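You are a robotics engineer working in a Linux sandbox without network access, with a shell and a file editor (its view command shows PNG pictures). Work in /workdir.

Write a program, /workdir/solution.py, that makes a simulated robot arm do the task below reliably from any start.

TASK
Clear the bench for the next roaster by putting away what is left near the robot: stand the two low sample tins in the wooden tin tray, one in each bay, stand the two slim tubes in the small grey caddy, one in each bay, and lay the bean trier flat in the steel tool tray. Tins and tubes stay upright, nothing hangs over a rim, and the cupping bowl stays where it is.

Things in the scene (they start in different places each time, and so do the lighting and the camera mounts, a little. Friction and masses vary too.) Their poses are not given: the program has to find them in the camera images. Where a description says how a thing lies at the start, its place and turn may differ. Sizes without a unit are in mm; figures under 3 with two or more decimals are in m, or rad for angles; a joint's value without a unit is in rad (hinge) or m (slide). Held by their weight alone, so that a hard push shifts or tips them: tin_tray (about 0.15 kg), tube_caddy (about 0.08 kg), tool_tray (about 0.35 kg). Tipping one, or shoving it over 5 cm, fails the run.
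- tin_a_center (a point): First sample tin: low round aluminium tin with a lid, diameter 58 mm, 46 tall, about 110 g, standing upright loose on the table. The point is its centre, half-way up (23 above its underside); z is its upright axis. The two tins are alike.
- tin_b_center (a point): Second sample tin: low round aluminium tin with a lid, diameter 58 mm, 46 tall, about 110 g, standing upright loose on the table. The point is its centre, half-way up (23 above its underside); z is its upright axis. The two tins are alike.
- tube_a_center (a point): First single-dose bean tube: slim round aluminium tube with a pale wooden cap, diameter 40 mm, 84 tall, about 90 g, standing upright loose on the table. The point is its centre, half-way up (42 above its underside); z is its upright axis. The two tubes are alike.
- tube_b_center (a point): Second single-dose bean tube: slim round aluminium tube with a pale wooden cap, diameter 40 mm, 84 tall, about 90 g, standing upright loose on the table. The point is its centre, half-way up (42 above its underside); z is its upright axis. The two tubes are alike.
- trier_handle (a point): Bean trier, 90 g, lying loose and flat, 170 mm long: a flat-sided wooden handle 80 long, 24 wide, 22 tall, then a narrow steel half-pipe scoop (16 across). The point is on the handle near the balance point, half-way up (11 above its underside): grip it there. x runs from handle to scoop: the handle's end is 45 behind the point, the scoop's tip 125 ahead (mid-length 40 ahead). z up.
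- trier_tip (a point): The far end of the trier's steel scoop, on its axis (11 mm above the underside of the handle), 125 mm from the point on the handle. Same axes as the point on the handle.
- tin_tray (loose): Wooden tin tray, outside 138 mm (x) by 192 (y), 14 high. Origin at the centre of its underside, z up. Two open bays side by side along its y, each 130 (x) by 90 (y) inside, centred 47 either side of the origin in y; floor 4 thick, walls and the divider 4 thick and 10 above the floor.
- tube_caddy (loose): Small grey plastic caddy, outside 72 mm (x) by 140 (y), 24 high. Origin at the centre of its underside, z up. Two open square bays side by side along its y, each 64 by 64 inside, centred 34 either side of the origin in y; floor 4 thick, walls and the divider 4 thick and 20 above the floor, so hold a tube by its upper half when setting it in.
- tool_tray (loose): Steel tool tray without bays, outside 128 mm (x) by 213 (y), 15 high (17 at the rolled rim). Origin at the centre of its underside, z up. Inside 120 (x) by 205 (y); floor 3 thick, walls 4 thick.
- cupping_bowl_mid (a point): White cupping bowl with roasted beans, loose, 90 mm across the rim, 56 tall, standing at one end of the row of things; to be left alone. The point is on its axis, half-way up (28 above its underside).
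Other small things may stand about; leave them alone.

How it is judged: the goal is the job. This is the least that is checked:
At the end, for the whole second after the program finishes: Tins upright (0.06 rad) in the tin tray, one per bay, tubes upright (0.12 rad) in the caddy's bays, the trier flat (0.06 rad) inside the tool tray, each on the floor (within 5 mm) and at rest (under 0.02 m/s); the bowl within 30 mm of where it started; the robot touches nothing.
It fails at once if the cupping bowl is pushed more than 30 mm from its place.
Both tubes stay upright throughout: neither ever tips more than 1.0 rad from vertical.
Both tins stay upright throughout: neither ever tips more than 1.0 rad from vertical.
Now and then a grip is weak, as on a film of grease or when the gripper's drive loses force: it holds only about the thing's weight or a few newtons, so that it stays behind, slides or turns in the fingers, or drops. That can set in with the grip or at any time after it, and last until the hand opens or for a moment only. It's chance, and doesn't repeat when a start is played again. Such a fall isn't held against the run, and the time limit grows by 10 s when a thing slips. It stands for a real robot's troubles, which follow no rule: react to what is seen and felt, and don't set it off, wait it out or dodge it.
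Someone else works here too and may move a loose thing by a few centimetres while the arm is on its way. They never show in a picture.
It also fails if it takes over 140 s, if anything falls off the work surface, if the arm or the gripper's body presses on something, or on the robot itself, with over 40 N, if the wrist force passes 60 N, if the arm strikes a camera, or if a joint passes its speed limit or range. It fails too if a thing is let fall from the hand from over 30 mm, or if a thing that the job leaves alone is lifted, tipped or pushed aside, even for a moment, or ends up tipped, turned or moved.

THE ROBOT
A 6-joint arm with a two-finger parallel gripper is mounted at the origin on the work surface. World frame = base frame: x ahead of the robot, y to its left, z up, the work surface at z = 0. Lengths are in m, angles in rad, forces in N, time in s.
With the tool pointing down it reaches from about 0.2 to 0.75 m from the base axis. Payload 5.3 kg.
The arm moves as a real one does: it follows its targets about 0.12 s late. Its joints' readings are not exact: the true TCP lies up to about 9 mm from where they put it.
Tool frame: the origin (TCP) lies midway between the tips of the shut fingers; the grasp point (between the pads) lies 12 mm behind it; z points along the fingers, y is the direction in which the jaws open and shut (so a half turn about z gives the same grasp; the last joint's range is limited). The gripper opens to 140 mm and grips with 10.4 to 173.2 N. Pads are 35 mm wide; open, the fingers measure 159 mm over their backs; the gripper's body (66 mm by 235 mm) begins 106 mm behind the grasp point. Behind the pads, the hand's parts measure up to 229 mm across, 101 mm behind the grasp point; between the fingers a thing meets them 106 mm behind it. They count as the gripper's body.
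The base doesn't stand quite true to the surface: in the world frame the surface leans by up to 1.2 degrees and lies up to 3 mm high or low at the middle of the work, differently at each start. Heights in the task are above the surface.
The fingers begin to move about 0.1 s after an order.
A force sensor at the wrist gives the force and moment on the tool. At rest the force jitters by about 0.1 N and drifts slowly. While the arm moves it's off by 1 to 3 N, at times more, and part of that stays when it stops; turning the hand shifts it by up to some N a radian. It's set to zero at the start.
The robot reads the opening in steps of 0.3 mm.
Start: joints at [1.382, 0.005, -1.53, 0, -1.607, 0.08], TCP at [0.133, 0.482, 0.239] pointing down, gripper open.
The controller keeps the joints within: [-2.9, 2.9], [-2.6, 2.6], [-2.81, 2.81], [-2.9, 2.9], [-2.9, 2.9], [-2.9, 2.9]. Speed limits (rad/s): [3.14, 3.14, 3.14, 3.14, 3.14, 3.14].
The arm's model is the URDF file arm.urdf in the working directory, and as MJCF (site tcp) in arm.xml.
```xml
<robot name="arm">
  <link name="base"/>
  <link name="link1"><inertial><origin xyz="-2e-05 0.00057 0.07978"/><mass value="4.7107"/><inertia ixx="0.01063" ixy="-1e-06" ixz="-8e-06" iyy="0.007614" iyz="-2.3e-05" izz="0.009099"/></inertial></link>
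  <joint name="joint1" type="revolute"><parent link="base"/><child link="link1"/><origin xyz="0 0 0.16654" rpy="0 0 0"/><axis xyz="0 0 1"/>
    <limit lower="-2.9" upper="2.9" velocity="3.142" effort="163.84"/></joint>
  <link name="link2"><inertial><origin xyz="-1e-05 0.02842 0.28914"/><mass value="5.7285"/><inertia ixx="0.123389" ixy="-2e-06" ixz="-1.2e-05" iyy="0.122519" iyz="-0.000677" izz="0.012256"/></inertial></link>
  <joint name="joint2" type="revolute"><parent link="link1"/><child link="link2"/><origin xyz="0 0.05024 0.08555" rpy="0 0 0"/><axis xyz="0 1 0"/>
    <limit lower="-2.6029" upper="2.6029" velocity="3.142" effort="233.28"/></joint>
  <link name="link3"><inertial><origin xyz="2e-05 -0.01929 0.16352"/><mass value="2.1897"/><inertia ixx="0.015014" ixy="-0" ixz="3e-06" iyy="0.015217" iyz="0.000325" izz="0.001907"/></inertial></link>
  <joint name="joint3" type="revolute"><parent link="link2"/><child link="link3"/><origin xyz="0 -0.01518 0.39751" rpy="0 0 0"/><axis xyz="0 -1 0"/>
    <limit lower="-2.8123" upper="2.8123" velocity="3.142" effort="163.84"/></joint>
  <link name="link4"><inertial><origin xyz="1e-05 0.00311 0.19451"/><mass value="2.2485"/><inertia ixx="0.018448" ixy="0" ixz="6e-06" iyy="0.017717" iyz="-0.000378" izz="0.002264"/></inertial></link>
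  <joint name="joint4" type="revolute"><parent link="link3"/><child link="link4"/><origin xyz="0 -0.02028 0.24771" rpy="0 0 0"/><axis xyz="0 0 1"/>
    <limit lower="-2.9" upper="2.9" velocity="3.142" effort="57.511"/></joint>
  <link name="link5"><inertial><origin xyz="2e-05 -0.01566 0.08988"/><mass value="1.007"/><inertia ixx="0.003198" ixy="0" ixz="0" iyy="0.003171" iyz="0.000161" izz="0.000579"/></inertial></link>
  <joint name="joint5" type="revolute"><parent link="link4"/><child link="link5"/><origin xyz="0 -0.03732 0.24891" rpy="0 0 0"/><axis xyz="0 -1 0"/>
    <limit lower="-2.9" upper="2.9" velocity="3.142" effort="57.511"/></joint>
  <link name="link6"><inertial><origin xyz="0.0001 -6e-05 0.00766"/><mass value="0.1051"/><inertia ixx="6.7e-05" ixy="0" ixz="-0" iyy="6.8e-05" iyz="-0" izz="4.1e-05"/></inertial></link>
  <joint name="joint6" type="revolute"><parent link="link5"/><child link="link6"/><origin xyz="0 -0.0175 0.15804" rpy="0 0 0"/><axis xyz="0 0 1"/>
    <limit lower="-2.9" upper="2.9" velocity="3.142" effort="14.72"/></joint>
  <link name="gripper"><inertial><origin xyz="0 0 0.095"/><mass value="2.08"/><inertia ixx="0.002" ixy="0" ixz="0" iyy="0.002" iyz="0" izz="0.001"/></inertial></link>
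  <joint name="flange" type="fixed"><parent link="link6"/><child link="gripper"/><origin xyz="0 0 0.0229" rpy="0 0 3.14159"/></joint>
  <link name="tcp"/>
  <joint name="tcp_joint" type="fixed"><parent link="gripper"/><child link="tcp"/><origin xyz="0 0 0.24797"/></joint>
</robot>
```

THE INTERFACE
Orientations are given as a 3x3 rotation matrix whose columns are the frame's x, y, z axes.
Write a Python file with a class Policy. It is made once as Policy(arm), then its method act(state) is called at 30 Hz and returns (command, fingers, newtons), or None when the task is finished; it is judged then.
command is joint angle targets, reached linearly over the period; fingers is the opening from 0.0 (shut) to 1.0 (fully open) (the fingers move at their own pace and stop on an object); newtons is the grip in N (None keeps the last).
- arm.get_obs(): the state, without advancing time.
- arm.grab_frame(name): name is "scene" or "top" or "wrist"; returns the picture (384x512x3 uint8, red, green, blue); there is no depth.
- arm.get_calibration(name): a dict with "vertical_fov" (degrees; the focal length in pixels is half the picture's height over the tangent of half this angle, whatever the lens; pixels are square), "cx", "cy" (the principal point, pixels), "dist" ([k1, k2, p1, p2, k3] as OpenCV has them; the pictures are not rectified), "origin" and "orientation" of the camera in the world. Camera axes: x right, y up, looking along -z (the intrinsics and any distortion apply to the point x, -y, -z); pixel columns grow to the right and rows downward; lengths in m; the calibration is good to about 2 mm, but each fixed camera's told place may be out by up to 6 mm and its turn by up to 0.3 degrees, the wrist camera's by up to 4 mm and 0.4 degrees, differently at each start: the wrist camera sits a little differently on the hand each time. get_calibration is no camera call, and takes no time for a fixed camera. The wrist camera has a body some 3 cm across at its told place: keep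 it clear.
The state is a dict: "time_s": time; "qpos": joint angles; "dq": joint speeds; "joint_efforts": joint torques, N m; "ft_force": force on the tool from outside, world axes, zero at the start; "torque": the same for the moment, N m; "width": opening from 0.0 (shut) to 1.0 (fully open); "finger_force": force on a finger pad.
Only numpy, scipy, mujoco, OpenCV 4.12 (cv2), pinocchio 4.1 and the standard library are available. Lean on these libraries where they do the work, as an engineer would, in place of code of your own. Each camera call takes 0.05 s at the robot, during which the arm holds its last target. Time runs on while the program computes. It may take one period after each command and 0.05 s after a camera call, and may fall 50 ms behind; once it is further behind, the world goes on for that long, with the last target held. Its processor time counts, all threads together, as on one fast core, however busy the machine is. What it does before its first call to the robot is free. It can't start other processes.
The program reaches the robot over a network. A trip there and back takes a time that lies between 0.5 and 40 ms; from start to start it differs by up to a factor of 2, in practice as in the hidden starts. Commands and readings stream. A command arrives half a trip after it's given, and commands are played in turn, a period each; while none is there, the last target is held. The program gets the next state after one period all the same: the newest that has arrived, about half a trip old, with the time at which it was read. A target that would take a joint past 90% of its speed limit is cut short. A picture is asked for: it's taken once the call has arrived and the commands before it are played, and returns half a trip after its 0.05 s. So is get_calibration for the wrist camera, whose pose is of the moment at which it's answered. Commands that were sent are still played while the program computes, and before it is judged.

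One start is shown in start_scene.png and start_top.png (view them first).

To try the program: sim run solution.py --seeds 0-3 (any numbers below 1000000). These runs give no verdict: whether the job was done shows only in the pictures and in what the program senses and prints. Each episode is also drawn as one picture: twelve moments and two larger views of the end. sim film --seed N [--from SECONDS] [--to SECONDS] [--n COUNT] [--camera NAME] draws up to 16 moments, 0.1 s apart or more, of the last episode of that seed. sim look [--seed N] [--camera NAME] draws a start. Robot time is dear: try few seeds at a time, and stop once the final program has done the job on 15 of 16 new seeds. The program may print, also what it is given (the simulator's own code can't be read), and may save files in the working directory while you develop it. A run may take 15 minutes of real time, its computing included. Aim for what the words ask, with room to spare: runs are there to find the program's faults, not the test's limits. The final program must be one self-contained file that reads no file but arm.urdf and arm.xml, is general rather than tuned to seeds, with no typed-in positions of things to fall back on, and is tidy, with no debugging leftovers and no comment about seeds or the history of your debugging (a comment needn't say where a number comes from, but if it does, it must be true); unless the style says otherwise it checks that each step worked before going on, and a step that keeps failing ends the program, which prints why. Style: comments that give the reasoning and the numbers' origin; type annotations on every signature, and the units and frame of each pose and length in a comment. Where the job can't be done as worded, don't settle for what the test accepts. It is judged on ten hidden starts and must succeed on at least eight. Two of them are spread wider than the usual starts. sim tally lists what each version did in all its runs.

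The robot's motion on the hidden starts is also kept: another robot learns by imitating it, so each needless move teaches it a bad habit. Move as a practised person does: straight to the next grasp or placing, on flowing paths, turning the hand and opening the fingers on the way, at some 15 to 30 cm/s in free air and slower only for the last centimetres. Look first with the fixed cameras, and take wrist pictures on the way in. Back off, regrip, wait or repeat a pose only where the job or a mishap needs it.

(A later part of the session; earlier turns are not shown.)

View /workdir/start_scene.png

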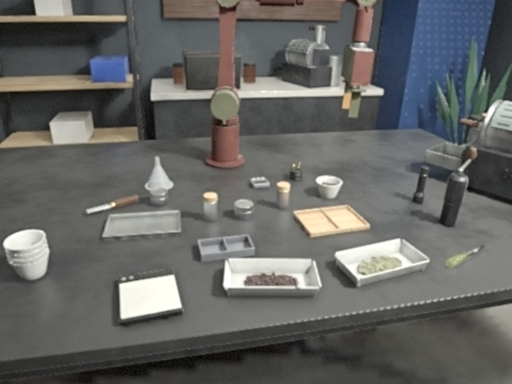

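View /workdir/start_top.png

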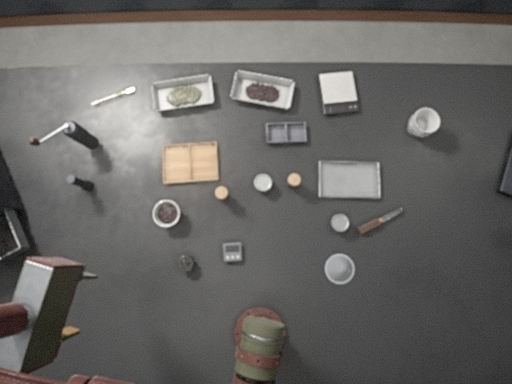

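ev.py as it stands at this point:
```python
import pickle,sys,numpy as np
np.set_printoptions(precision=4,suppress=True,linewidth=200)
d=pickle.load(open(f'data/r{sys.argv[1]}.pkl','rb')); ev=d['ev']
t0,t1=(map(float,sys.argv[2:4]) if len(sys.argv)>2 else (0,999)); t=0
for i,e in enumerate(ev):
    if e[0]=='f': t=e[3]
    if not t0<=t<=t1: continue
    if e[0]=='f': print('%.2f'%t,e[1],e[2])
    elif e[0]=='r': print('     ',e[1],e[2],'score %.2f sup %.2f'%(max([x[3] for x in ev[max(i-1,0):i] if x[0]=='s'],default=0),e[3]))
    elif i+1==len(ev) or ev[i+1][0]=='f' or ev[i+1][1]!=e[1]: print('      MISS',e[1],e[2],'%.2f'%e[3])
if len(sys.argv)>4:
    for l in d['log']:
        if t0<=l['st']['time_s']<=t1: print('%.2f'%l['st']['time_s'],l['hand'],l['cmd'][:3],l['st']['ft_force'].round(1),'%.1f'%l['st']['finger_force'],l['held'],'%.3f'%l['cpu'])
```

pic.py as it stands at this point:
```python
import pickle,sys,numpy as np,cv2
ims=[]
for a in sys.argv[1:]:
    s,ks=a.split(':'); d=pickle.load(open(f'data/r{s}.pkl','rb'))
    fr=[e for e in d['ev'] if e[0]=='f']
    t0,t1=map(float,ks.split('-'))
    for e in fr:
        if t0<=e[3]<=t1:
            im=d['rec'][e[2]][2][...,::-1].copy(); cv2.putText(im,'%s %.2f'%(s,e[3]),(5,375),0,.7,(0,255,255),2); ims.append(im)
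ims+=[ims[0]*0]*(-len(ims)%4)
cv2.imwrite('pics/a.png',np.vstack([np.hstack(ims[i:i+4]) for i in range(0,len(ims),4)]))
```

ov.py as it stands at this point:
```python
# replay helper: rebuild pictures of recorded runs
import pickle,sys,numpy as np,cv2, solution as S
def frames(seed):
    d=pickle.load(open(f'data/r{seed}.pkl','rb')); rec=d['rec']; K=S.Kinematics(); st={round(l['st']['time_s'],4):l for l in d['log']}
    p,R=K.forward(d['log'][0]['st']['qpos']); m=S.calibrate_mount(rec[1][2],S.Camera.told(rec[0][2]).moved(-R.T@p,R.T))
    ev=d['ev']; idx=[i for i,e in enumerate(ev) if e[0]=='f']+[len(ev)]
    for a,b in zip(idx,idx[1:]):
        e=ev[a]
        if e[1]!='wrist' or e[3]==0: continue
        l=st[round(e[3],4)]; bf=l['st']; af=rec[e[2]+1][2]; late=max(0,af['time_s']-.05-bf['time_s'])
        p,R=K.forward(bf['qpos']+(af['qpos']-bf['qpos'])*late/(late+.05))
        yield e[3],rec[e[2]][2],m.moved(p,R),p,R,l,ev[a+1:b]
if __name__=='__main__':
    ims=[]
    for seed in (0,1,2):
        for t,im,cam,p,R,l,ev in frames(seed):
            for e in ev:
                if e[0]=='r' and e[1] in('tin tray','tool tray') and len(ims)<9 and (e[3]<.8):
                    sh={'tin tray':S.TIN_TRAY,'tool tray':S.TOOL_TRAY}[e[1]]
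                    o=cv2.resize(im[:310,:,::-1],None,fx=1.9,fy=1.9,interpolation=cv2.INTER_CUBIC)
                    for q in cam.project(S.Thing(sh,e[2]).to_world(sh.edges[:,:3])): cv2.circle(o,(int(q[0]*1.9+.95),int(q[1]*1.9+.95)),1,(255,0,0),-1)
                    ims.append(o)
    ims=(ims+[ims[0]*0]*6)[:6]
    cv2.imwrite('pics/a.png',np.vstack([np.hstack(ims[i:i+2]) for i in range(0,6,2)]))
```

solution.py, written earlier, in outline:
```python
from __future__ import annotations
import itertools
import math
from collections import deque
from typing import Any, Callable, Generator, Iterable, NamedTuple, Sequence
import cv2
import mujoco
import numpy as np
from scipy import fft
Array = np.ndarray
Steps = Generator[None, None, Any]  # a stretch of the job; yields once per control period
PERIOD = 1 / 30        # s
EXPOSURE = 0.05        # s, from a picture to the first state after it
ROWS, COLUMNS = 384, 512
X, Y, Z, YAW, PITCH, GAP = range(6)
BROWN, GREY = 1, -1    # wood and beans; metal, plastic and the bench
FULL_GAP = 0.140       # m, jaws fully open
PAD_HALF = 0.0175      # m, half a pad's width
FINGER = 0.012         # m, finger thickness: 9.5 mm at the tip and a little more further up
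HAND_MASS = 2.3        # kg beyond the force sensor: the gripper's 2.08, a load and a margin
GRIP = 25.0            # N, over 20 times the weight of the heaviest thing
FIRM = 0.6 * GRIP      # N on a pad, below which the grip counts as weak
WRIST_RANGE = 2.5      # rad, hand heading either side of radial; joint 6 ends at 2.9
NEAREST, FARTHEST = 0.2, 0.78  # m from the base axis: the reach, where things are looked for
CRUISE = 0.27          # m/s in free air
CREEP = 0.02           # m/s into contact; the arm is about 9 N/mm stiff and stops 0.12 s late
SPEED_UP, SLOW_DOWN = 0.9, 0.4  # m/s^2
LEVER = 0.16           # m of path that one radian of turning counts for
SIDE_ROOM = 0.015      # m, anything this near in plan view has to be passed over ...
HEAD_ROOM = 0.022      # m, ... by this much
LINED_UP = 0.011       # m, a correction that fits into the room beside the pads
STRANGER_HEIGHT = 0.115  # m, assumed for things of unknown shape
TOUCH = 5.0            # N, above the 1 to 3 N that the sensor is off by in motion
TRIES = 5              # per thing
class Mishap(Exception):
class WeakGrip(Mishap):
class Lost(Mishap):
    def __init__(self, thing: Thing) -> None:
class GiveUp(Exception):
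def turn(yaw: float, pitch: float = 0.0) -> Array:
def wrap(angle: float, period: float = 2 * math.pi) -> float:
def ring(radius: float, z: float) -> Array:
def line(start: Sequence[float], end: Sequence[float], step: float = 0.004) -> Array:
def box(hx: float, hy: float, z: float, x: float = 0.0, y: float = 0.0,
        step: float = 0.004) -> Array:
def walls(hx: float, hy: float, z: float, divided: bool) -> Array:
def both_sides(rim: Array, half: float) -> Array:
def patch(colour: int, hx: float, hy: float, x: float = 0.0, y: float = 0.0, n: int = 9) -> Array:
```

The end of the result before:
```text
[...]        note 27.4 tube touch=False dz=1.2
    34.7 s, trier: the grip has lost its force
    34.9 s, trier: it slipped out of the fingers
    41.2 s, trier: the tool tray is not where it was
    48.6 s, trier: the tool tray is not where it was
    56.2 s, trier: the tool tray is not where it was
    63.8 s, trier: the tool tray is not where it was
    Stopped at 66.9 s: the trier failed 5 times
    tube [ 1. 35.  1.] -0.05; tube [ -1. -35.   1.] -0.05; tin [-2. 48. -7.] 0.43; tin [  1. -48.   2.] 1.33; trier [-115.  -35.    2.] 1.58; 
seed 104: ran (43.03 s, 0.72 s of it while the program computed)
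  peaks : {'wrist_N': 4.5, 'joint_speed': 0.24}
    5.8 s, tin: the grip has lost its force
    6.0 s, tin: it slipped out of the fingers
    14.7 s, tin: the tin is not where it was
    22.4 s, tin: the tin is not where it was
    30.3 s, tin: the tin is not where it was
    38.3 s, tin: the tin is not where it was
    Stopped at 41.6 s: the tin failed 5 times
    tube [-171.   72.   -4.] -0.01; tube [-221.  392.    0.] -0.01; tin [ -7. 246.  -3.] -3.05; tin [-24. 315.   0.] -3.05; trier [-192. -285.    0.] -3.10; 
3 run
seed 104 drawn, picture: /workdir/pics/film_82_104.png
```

```bash
cd /workdir; python ev.py 27 28 31.5; echo; python ev.py 30 2 9; echo;  python ev.py 101 8 10.5; echo; python ev.py 104 5 16; python pic.py 27:28.5-30.3 30:4.5-8.2 101:8.5-10.2 104:6-15 102:14-17
```

View /workdir/pics/a.png

```text
28.44 wrist 59
      trier [ 0.5668 -0.27    0.0543  4.6822] score 0.00 sup 0.82
      tool tray [ 0.57   -0.3285  0.0032  3.0715] score 1.20 sup 0.48
      tool tray [ 0.571  -0.3238  0.0032  3.0587] score 0.00 sup 0.49
      tool tray [ 0.5711 -0.3242  0.0032  3.058 ] score 0.00 sup 0.48
      tool tray [ 0.5709 -0.3338  0.0032  3.062 ] score 0.00 sup 0.44
      tool tray [ 0.5703 -0.3257  0.0032  3.0693] score 0.00 sup 0.48
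      tool tray [ 0.5703 -0.3339  0.0032  3.0581] score 0.00 sup 0.48
28.76 wrist 61
      trier [ 0.5698 -0.2826  0.037   4.6549] score 0.00 sup 0.83
      tool tray [ 0.57   -0.3311  0.0032  3.0792] score 1.30 sup 0.42
      tool tray [ 0.5702 -0.3237  0.0032  3.0719] score 0.00 sup 0.51
      tool tray [ 0.5716 -0.3281  0.0032  3.0677] score 0.00 sup 0.49
      tool tray [ 0.5712 -0.3341  0.0032  3.0687] score 0.00 sup 0.51
      tool tray [ 0.5699 -0.3281  0.0032  3.0721] score 0.00 sup 0.51
      tool tray [ 0.5695 -0.3341  0.0032  3.0725] score 0.00 sup 0.49
29.44 wrist 63
      trier [ 0.5703 -0.2838  0.0643  4.6525] score 0.00 sup 0.86
      tool tray [ 0.5709 -0.3211  0.0032  3.0807] score 1.28 sup 0.53
      tool tray [ 0.5703 -0.3237  0.0032  3.0738] score 0.00 sup 0.49
      tool tray [ 0.5719 -0.3181  0.0032  3.0635] score 0.00 sup 0.52
      tool tray [ 0.5716 -0.3241  0.0032  3.0712] score 0.00 sup 0.50
      tool tray [ 0.5706 -0.3181  0.0032  3.0713] score 0.00 sup 0.51
      tool tray [ 0.5703 -0.3241  0.0032  3.0749] score 0.00 sup 0.50

2.48 wrist 5
      tube [0.4178 0.2865 0.0032 0.    ] score 0.96 sup 0.88
      tube [ 0.407   0.2805  0.0051 -0.    ] score 0.00 sup 0.19
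3.42 wrist 7
      tube [0.4175 0.2869 0.0035 0.    ] score 0.00 sup 0.69
4.01 wrist 9
      tube [0.4148 0.2844 0.0196 1.3018] score 0.00 sup 0.66
      tube [0.4147 0.2841 0.0178 1.3018] score 0.00 sup 0.46
      tube [0.4151 0.2842 0.0114 1.3018] score 0.00 sup 0.51
      tube [0.415  0.2844 0.0065 1.3018] score 0.00 sup 0.63
      tube [0.4148 0.2841 0.0044 1.3018] score 0.00 sup 0.62
      tube [0.4149 0.2841 0.0006 1.3018] score 0.00 sup 0.36
      tube [ 0.415   0.2843 -0.005   1.3018] score 0.00 sup 0.36
      tube [ 0.415   0.2843 -0.0096  1.3018] score 0.00 sup 0.44
      tube [ 0.415   0.2842 -0.0121  1.3018] score 0.00 sup 0.46
      tube [ 0.4148  0.2844 -0.0174  1.3018] score 0.00 sup 0.47
      tube [ 0.415   0.2843 -0.0213  1.3018] score 0.00 sup 0.37
6.56 wrist 11
      tube [ 0.5376 -0.3419  0.0651  1.0979] score 0.00 sup 0.67
      tube [ 0.5376 -0.3422  0.0628  1.0979] score 0.00 sup 0.34
      tube [ 0.5377 -0.3419  0.0557  1.0979] score 0.00 sup 0.67
      tube [ 0.5377 -0.3419  0.0515  1.0979] score 0.00 sup 0.41
      tube [ 0.5376 -0.3421  0.0488  1.0979] score 0.00 sup 0.63
      tube [ 0.5377 -0.342   0.0441  1.0979] score 0.00 sup 0.36
      tube [ 0.5377 -0.3419  0.0394  1.0979] score 0.00 sup 0.44
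      tube [ 0.5377 -0.342   0.0358  1.0979] score 0.00 sup 0.40
      tube [ 0.5377 -0.342   0.0321  1.0979] score 0.00 sup 0.58
      tube [ 0.5376 -0.3418  0.0271  1.0979] score 0.00 sup 0.57
      tube [ 0.5378 -0.342   0.0236  1.0979] score 0.00 sup 0.40
      caddy [ 0.5315 -0.2752  0.0056  0.0313] score 0.69 sup 0.48
      caddy [ 0.533  -0.3242  0.0054  0.0325] score 0.00 sup 0.55
      caddy [ 0.5315 -0.2752  0.0055  0.0321] score 0.00 sup 0.47
      caddy [ 0.5315 -0.2752  0.0055  0.0317] score 0.00 sup 0.47
      caddy [ 0.5315 -0.2752  0.0056  0.0303] score 0.00 sup 0.48
      caddy [ 0.5315 -0.2751  0.0056  0.0305] score 0.00 sup 0.48
7.48 wrist 13
      MISS tube [ 0.5581 -0.3892  0.0093  0.    ] 0.06
8.37 wrist 15
      MISS tube [ 0.5261 -0.3972  0.0093  0.    ] 0.13

8.46 wrist 21
      tin [ 0.6686 -0.0922  0.0538 -0.0588] score 0.00 sup 0.84
      tin tray [ 0.6805 -0.05    0.0077  0.0237] score 1.16 sup 0.91
      tin tray [ 0.6805 -0.05    0.0077  0.0237] score 0.00 sup 0.91
9.64 wrist 23
      tin [ 0.6811 -0.0979  0.0019  0.    ] score 0.93 sup 0.48
      tin [ 0.6812 -0.0975  0.001  -0.0595] score 0.00 sup 0.40
      tin [ 0.678  -0.1013  0.0052  0.    ] score 0.00 sup 0.50
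      tin [ 0.6763 -0.0953  0.0035  0.    ] score 0.00 sup 0.48
      tin [ 0.6843 -0.0992  0.0032  0.    ] score 0.00 sup 0.52
      tin [ 0.6835 -0.0953  0.002   0.    ] score 0.00 sup 0.38
10.07 wrist 25
      tin [ 0.6821 -0.0988  0.0045  0.    ] score 0.94 sup 0.75
      tin [ 0.682  -0.0987  0.0039 -0.0595] score 0.00 sup 0.69
      tin [ 0.6818 -0.0988  0.0038  0.    ] score 0.00 sup 0.73
      tin [ 0.6798 -0.0919  0.007   0.    ] score 0.00 sup 0.71
      tin [ 0.6855 -0.0998  0.0064  0.    ] score 0.00 sup 0.56
      tin [ 0.6828 -0.0959  0.0043  0.    ] score 0.00 sup 0.38

6.72 wrist 13
      MISS tin [0.5291 0.0928 0.0024 0.    ] 0.60
7.47 wrist 15
      MISS tin [0.5311 0.0928 0.0024 0.    ] 0.58
10.12 top 17
10.12 top 18
      tin [ 0.5153  0.0966 -0.      0.    ] score 0.77 sup 0.77
12.73 wrist 20
      MISS tin [0.5353 0.0946 0.0024 0.    ] 0.65
13.29 wrist 22
      MISS tin [0.5293 0.0906 0.0024 0.    ] 0.56
13.91 wrist 24
      MISS tin [0.5333 0.0926 0.0024 0.    ] 0.58
14.72 wrist 26
      MISS tin [0.5333 0.0926 0.0024 0.    ] 0.64
15.34 wrist 28
      MISS tin [0.5333 0.0926 0.0024 0.    ] 0.67
```

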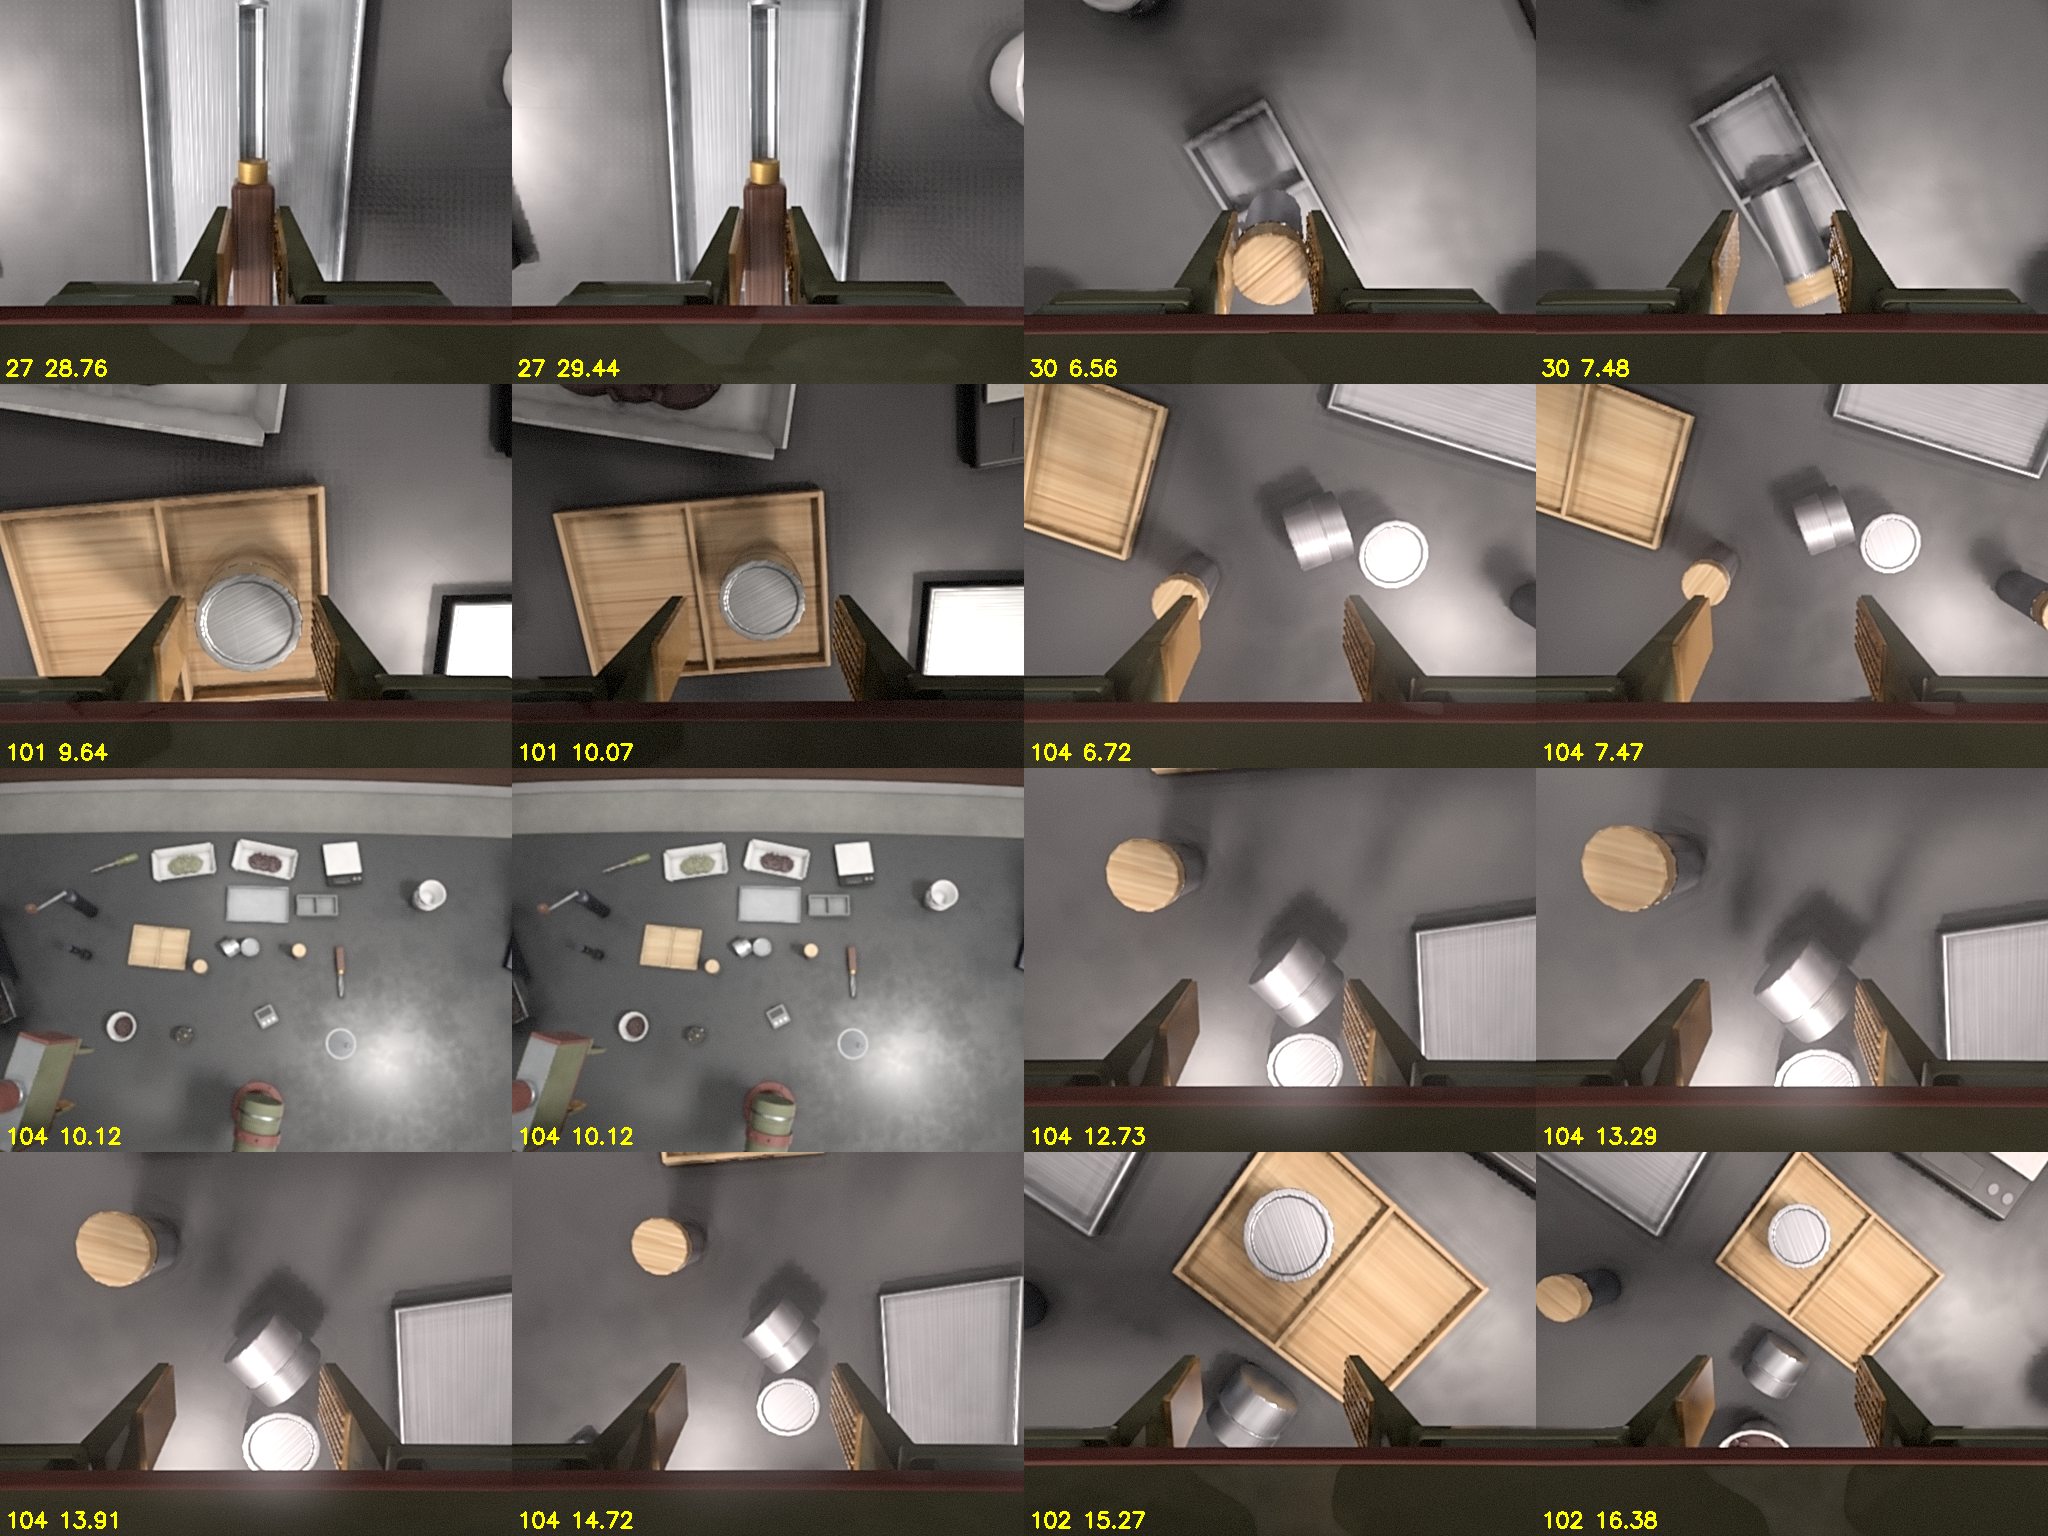

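```bash
cd /workdir; python ev.py 30 0 0.1 | grep -e caddy -e tube; python ev.py 29 24.5 26.5 x | cut -c1-125; cat > t9.py <<'E'
import solution as S,numpy as np,cv2,pickle
from ov import frames
ims=[]
d=pickle.load(open('data/r30.pkl','rb')); g=[e[2] for e in d['ev'] if e[:2]==('r','caddy')]
cam=S.Camera.told(d['rec'][4][2]); c=cam.project(g[0][:3]).astype(int); k=cv2.resize(d['rec'][2][2][c[1]-32:c[1]+32,c[0]-43:c[0]+42,::-1],(512,384),interpolation=cv2.INTER_CUBIC)
for q in cam.project(S.Thing(S.CADDY,g[0]).to_world(S.CADDY.rim[:,:3])): cv2.circle(k,(int((q[0]-c[0]+43.5)*6.02),int((q[1]-c[1]+32.5)*6)),1,(255,0,0),-1)
ims.append(k)
for t,im,cam,p,R,l,ev in frames(30):
    if t>6:
        k=im[...,::-1].copy()
        for q in cam.project(S.Thing(S.CADDY,g[2]).to_world(S.CADDY.rim[:,:3])): cv2.circle(k,(int(q[0]),int(q[1])),1,(255,0,0),-1)
        ims.append(k)
d=pickle.load(open('data/r32.pkl','rb')); ims.append(d['rec'][2][2][...,::-1])
ims=(ims+[ims[0]*0]*8)[:6]; cv2.imwrite('pics/a.png',np.vstack([np.hstack(ims[:3]),np.hstack(ims[3:])]))
E
python t9.py
```

View /workdir/pics/a.png

```text
      tube [ 0.5452 -0.0678  0.     -0.    ] score 0.94 sup 1.00
      tube [ 0.4066  0.2788  0.     -0.    ] score 0.91 sup 1.00
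      caddy [ 0.5285 -0.3339 -0.      0.0361] score 0.72 sup 0.90
26.25 wrist 59
      trier [ 0.4784 -0.1307  0.0048  5.1299] score 0.61 sup 0.53
      trier [ 0.4784 -0.1308  0.0048  5.13  ] score 0.00 sup 0.56
      trier [ 0.4772 -0.1303  0.0048  5.1475] score 0.00 sup 0.61
      trier [ 0.4779 -0.1279  0.0048  5.1219] score 0.00 sup 0.49
      trier [ 0.478  -0.1309  0.0048  5.1415] score 0.00 sup 0.70
      trier [ 0.4789 -0.1306  0.0048  5.1243] score 0.00 sup 0.49
26.50 wrist 61
      trier [ 0.4795 -0.1308  0.0048  5.1202] score 0.63 sup 0.68
      trier [ 0.479  -0.131   0.0048  5.1251] score 0.00 sup 0.55
      trier [ 0.4784 -0.1288  0.0048  5.1216] score 0.00 sup 0.58
      trier [ 0.4782 -0.1273  0.0048  5.1189] score 0.00 sup 0.61
      trier [ 0.4792 -0.131   0.0048  5.1234] score 0.00 sup 0.61
      trier [ 0.4796 -0.1308  0.0048  5.1193] score 0.00 sup 0.73
24.52 [ 0.4023  0.0603  0.1487 -0.8271  0.0005  0.0237] [0.4169 0.0226 0.1509] [-1.2 -4.9 -0.6] 24.9 trier 0.000
24.55 [ 0.4051  0.0522  0.1488 -0.8428  0.0008  0.0237] [0.4199 0.0145 0.1508] [-2.2 -5.4 -2.9] 24.9 trier 0.000
24.58 [ 0.4078  0.0441  0.1489 -0.8585  0.0012  0.0237] [0.4229 0.0064 0.1507] [-3.1 -4.2 -0.5] 24.9 trier 0.000
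24.62 [ 0.4104  0.036   0.149  -0.8741  0.0016  0.0237] [ 0.4259 -0.0017  0.1506] [-2.9 -5.5 -0.2] 24.9 trier 0.000
24.65 [ 0.413   0.0279  0.149  -0.8898  0.0022  0.0237] [ 0.4289 -0.0098  0.1505] [-2.5 -5.5 -1.3] 24.9 trier 0.001
24.68 [ 0.4156  0.0198  0.1489 -0.9054  0.0027  0.0237] [ 0.4319 -0.0179  0.1503] [-5.  -7.4 -0.3] 24.9 trier 0.001
24.72 [ 0.4181  0.0117  0.1489 -0.921   0.0033  0.0237] [ 0.4349 -0.026   0.1501] [-4.  -7.  -1.5] 24.9 trier 0.002
24.75 [ 0.4206  0.0037  0.1488 -0.9367  0.004   0.0237] [ 0.438  -0.0341  0.1499] [-3.7 -7.6 -1.3] 24.9 trier 0.000
24.78 [ 0.4233 -0.0043  0.1487 -0.9523  0.0044  0.0237] [ 0.441  -0.0422  0.1497] [-3.6 -7.1 -1.9] 24.9 trier 0.002
24.82 [ 0.4264 -0.0123  0.1486 -0.968   0.0044  0.0237] [ 0.444  -0.0503  0.1494] [-2.8 -7.  -1.5] 24.9 trier 0.000
24.85 [ 0.4296 -0.0203  0.1484 -0.9836  0.0044  0.0237] [ 0.447  -0.0584  0.1491] [-2.3 -6.3 -1.9] 24.9 trier 0.000
24.88 [ 0.4327 -0.0283  0.1482 -0.9993  0.0043  0.0237] [ 0.45   -0.0665  0.1487] [-0.6 -6.6  0.6] 24.9 trier 0.000
24.92 [ 0.4357 -0.0363  0.148  -1.0149  0.0043  0.0237] [ 0.453  -0.0746  0.1483] [-2.1 -6.4  0.2] 24.9 trier 0.000
24.95 [ 0.4388 -0.0443  0.1478 -1.0306  0.0044  0.0237] [ 0.456  -0.0827  0.1479] [-2.5 -6.7 -1.7] 24.9 trier 0.001
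24.98 [ 0.4419 -0.0522  0.1475 -1.0462  0.0044  0.0237] [ 0.459  -0.0908  0.1474] [-2.4 -5.1 -1.3] 24.9 trier 0.000
25.02 [ 0.4449 -0.0602  0.1472 -1.0618  0.0044  0.0237] [ 0.4621 -0.0989  0.1469] [-4.8 -4.6 -1. ] 18.8 trier 0.000
25.05 [ 0.448  -0.0682  0.1468 -1.0775  0.0044  0.024 ] [ 0.465  -0.1064  0.1458] [-3.3 -5.1 -1.4] 8.5 trier 0.091
25.08 [ 0.4511 -0.0762  0.1464 -1.0931  0.0043  0.024 ] [ 0.4678 -0.1129  0.143 ] [-3.  -6.4 -1.2] 7.0 trier 0.000
25.12 [ 0.4542 -0.0842  0.1459 -1.1083  0.0043  0.0237] [ 0.4701 -0.1181  0.1382] [-4.  -6.6 -0.3] 25.0 trier 0.002
25.15 [ 0.4573 -0.0919  0.1451 -1.1219  0.0042  0.0237] [ 0.4719 -0.1217  0.1314] [-1.4 -6.  -0.5] 25.0 trier 0.000
25.18 [ 0.4604 -0.099   0.1436 -1.133   0.0039  0.0237] [ 0.4732 -0.1242  0.1231] [-1.4 -6.5  0.8] 25.0 trier 0.001
25.22 [ 0.4633 -0.1054  0.1408 -1.1412  0.0035  0.0237] [ 0.4741 -0.126   0.1143] [-2.5 -8.2  3.8] 25.0 trier 0.000
25.25 [ 0.4659 -0.1107  0.1364 -1.1464  0.0031  0.0237] [ 0.4747 -0.1273  0.1056] [-1.6 -8.   2.6] 25.0 trier 0.000
25.28 [ 0.4687 -0.1151  0.1314 -1.1496  0.0023  0.0237] [ 0.4752 -0.1283  0.0969] [-3.5 -6.   0.9] 25.0 trier 0.000
25.32 [ 0.4719 -0.1185  0.1257 -1.1515  0.0005  0.0237] [ 0.4756 -0.129   0.0886] [-1.2 -6.6  2.6] 25.0 trier 0.001
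25.35 [ 0.474  -0.1211  0.1187 -1.1525 -0.0006  0.0237] [ 0.4758 -0.1296  0.0807] [-0.8 -6.2  1. ] 25.0 trier 0.000
25.38 [ 0.4753 -0.1229  0.1108 -1.1531 -0.0009  0.0237] [ 0.476  -0.13    0.0732] [-1.3 -4.5 -0.5] 25.0 trier 0.001
25.42 [ 0.476  -0.1242  0.1026 -1.1533 -0.0008  0.0237] [ 0.4762 -0.1303  0.0662] [-1.4 -5.5 -0.8] 25.0 trier 0.000
25.45 [ 0.4764 -0.1252  0.0944 -1.1534 -0.0006  0.0237] [ 0.4763 -0.1305  0.0597] [-2.  -5.1 -0.3] 25.0 trier 0.002
25.48 [ 0.4767 -0.1259  0.0865 -1.1534 -0.0004  0.0237] [ 0.4764 -0.1307  0.0536] [-2.  -6.5 -1.6] 25.0 trier 0.002
25.52 [ 0.4769 -0.1264  0.0789 -1.1534 -0.0002  0.0237] [ 0.4765 -0.1308  0.0479] [-2.9 -6.8 -3.6] 25.0 trier 0.002
25.55 [ 0.4771 -0.1268  0.0717 -1.1533 -0.0001  0.0237] [ 0.4765 -0.1309  0.0427] [-3.7 -6.1 -2.8] 25.0 trier 0.002
25.58 [ 0.4772 -0.1271  0.065  -1.1533 -0.      0.0237] [ 0.4765 -0.131   0.038 ] [-4.3 -5.2 -2.3] 25.0 trier 0.001
25.62 [ 0.4773 -0.1273  0.0587 -1.1532  0.      0.0237] [ 0.4766 -0.131   0.0338] [-4.  -5.1 -0.6] 25.0 trier 0.001
25.65 [ 0.4774 -0.1274  0.053  -1.1532  0.      0.0237] [ 0.4766 -0.131   0.03  ] [-4.  -5.4 -1.4] 25.0 trier 0.001
25.68 [ 0.4774 -0.1275  0.0476 -1.1531  0.0001  0.0237] [ 0.4766 -0.131   0.0267] [-3.6 -5.9 -2. ] 25.0 trier 0.001
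25.72 [ 0.4775 -0.1276  0.0427 -1.1531  0.0001  0.0237] [ 0.4766 -0.131   0.0239] [-3.7 -5.9 -1.2] 25.0 trier 0.000
25.75 [ 0.4775 -0.1277  0.0383 -1.1528 -0.      0.0237] [ 0.4766 -0.131   0.0216] [-2.2 -5.5 -1.3] 25.0 trier 0.000
25.78 [ 0.4776 -0.1279  0.0342 -1.1526 -0.0002  0.0237] [ 0.4766 -0.131   0.0197] [-2.8 -5.5 -1.7] 25.0 trier 0.000
25.82 [ 0.4776 -0.1282  0.0305 -1.1527 -0.0002  0.0237] [ 0.4766 -0.131   0.0184] [-3.7 -5.7 -0.1] 25.0 trier 0.005
25.85 [ 0.4776 -0.1285  0.0273 -1.153  -0.0002  0.0237] [ 0.4766 -0.131   0.0174] [-4.2 -5.6 -1.2] 25.0 trier 0.000
25.88 [ 0.4774 -0.1288  0.0245 -1.1533 -0.0001  0.0237] [ 0.4766 -0.131   0.0166] [-4.4 -5.3 -1.4] 25.0 trier 0.002
25.92 [ 0.4773 -0.1291  0.0223 -1.1537 -0.0001  0.0237] [ 0.4766 -0.131   0.016 ] [-3.7 -5.6 -1.3] 25.0 trier 0.000
25.95 [ 0.4772 -0.1293  0.0205 -1.154   0.      0.0237] [ 0.4766 -0.131   0.0153] [-3.8 -6.  -1.6] 25.0 trier 0.000
25.98 [ 0.4772 -0.1296  0.0192 -1.1544 -0.0001  0.0237] [ 0.4766 -0.131   0.0146] [-4.2 -5.1  2.5] 25.0 trier 0.002
26.02 [ 0.4774 -0.1299  0.0183 -1.1547 -0.0004  0.0237] [ 0.4766 -0.131   0.014 ] [-3.7 -5.7  2.9] 25.0 trier 0.001
26.05 [ 0.4774 -0.1301  0.0174 -1.155  -0.0005  0.0237] [ 0.4766 -0.131   0.0133] [-3.4 -5.9  3.2] 25.0 trier 0.003
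26.08 [ 0.4776 -0.1303  0.0169 -1.1553 -0.0007  0.0237] [ 0.4766 -0.131   0.0169] [-4.1 -3.6 12.3] 25.0 None 0.003
26.12 [ 0.4777 -0.1305  0.0165 -1.1555 -0.0009  0.0237] [ 0.4766 -0.131   0.0169] [-4.3 -3.7 11.9] 25.0 None 0.001
26.15 [ 0.4778 -0.1305  0.0164 -1.1557 -0.001   0.0237] [ 0.4766 -0.131   0.0169] [-4.3 -3.1  9.6] 25.0 None 0.002
26.18 [ 0.4778 -0.1306  0.0164 -1.1558 -0.0011  0.0237] [ 0.4766 -0.131   0.0169] [-2.7 -3.4  9.2] 25.0 None 0.001
26.22 [ 0.4776 -0.1307  0.0162 -1.156  -0.0008  0.0273] [ 0.4766 -0.131   0.0169] [-5.5 -5.2 -1.4] 0.0 None 0.000
26.25 [ 0.4777 -0.1308  0.0163 -1.1561 -0.001   0.0326] [ 0.4767 -0.131   0.0169] [-2.2 -6.3  1.9] 0.0 None 0.096
26.33 [ 0.4776 -0.1309  0.0163 -1.1565 -0.0009  0.0372] [ 0.4771 -0.131   0.0169] [-4.1 -5.3 -0.7] 0.0 None 0.000
26.37 [ 0.4776 -0.131   0.0163 -1.156  -0.001   0.0375] [ 0.4774 -0.131   0.0162] [-3.  -5.3  0.8] 0.0 None 0.000
26.40 [ 0.4776 -0.131   0.0163 -1.1551 -0.001   0.0379] [ 0.4778 -0.1309  0.0151] [-2.9 -5.4  0.7] 0.0 None 0.000
26.43 [ 0.4776 -0.131   0.0163 -1.1534 -0.0009  0.0385] [ 0.478  -0.1309  0.0136] [-3.4 -5.1 -0.2] 0.0 None 0.003
26.47 [ 0.4776 -0.131   0.0161 -1.1509 -0.0008  0.0402] [ 0.478  -0.1309  0.0121] [-2.5 -5.2  1.4] 0.0 None 0.002
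26.50 [ 0.4773 -0.1309  0.0156 -1.1482 -0.0002  0.0428] [ 0.4781 -0.1309  0.0112] [-3.  -5.2  0.7] 0.0 None 0.082
```

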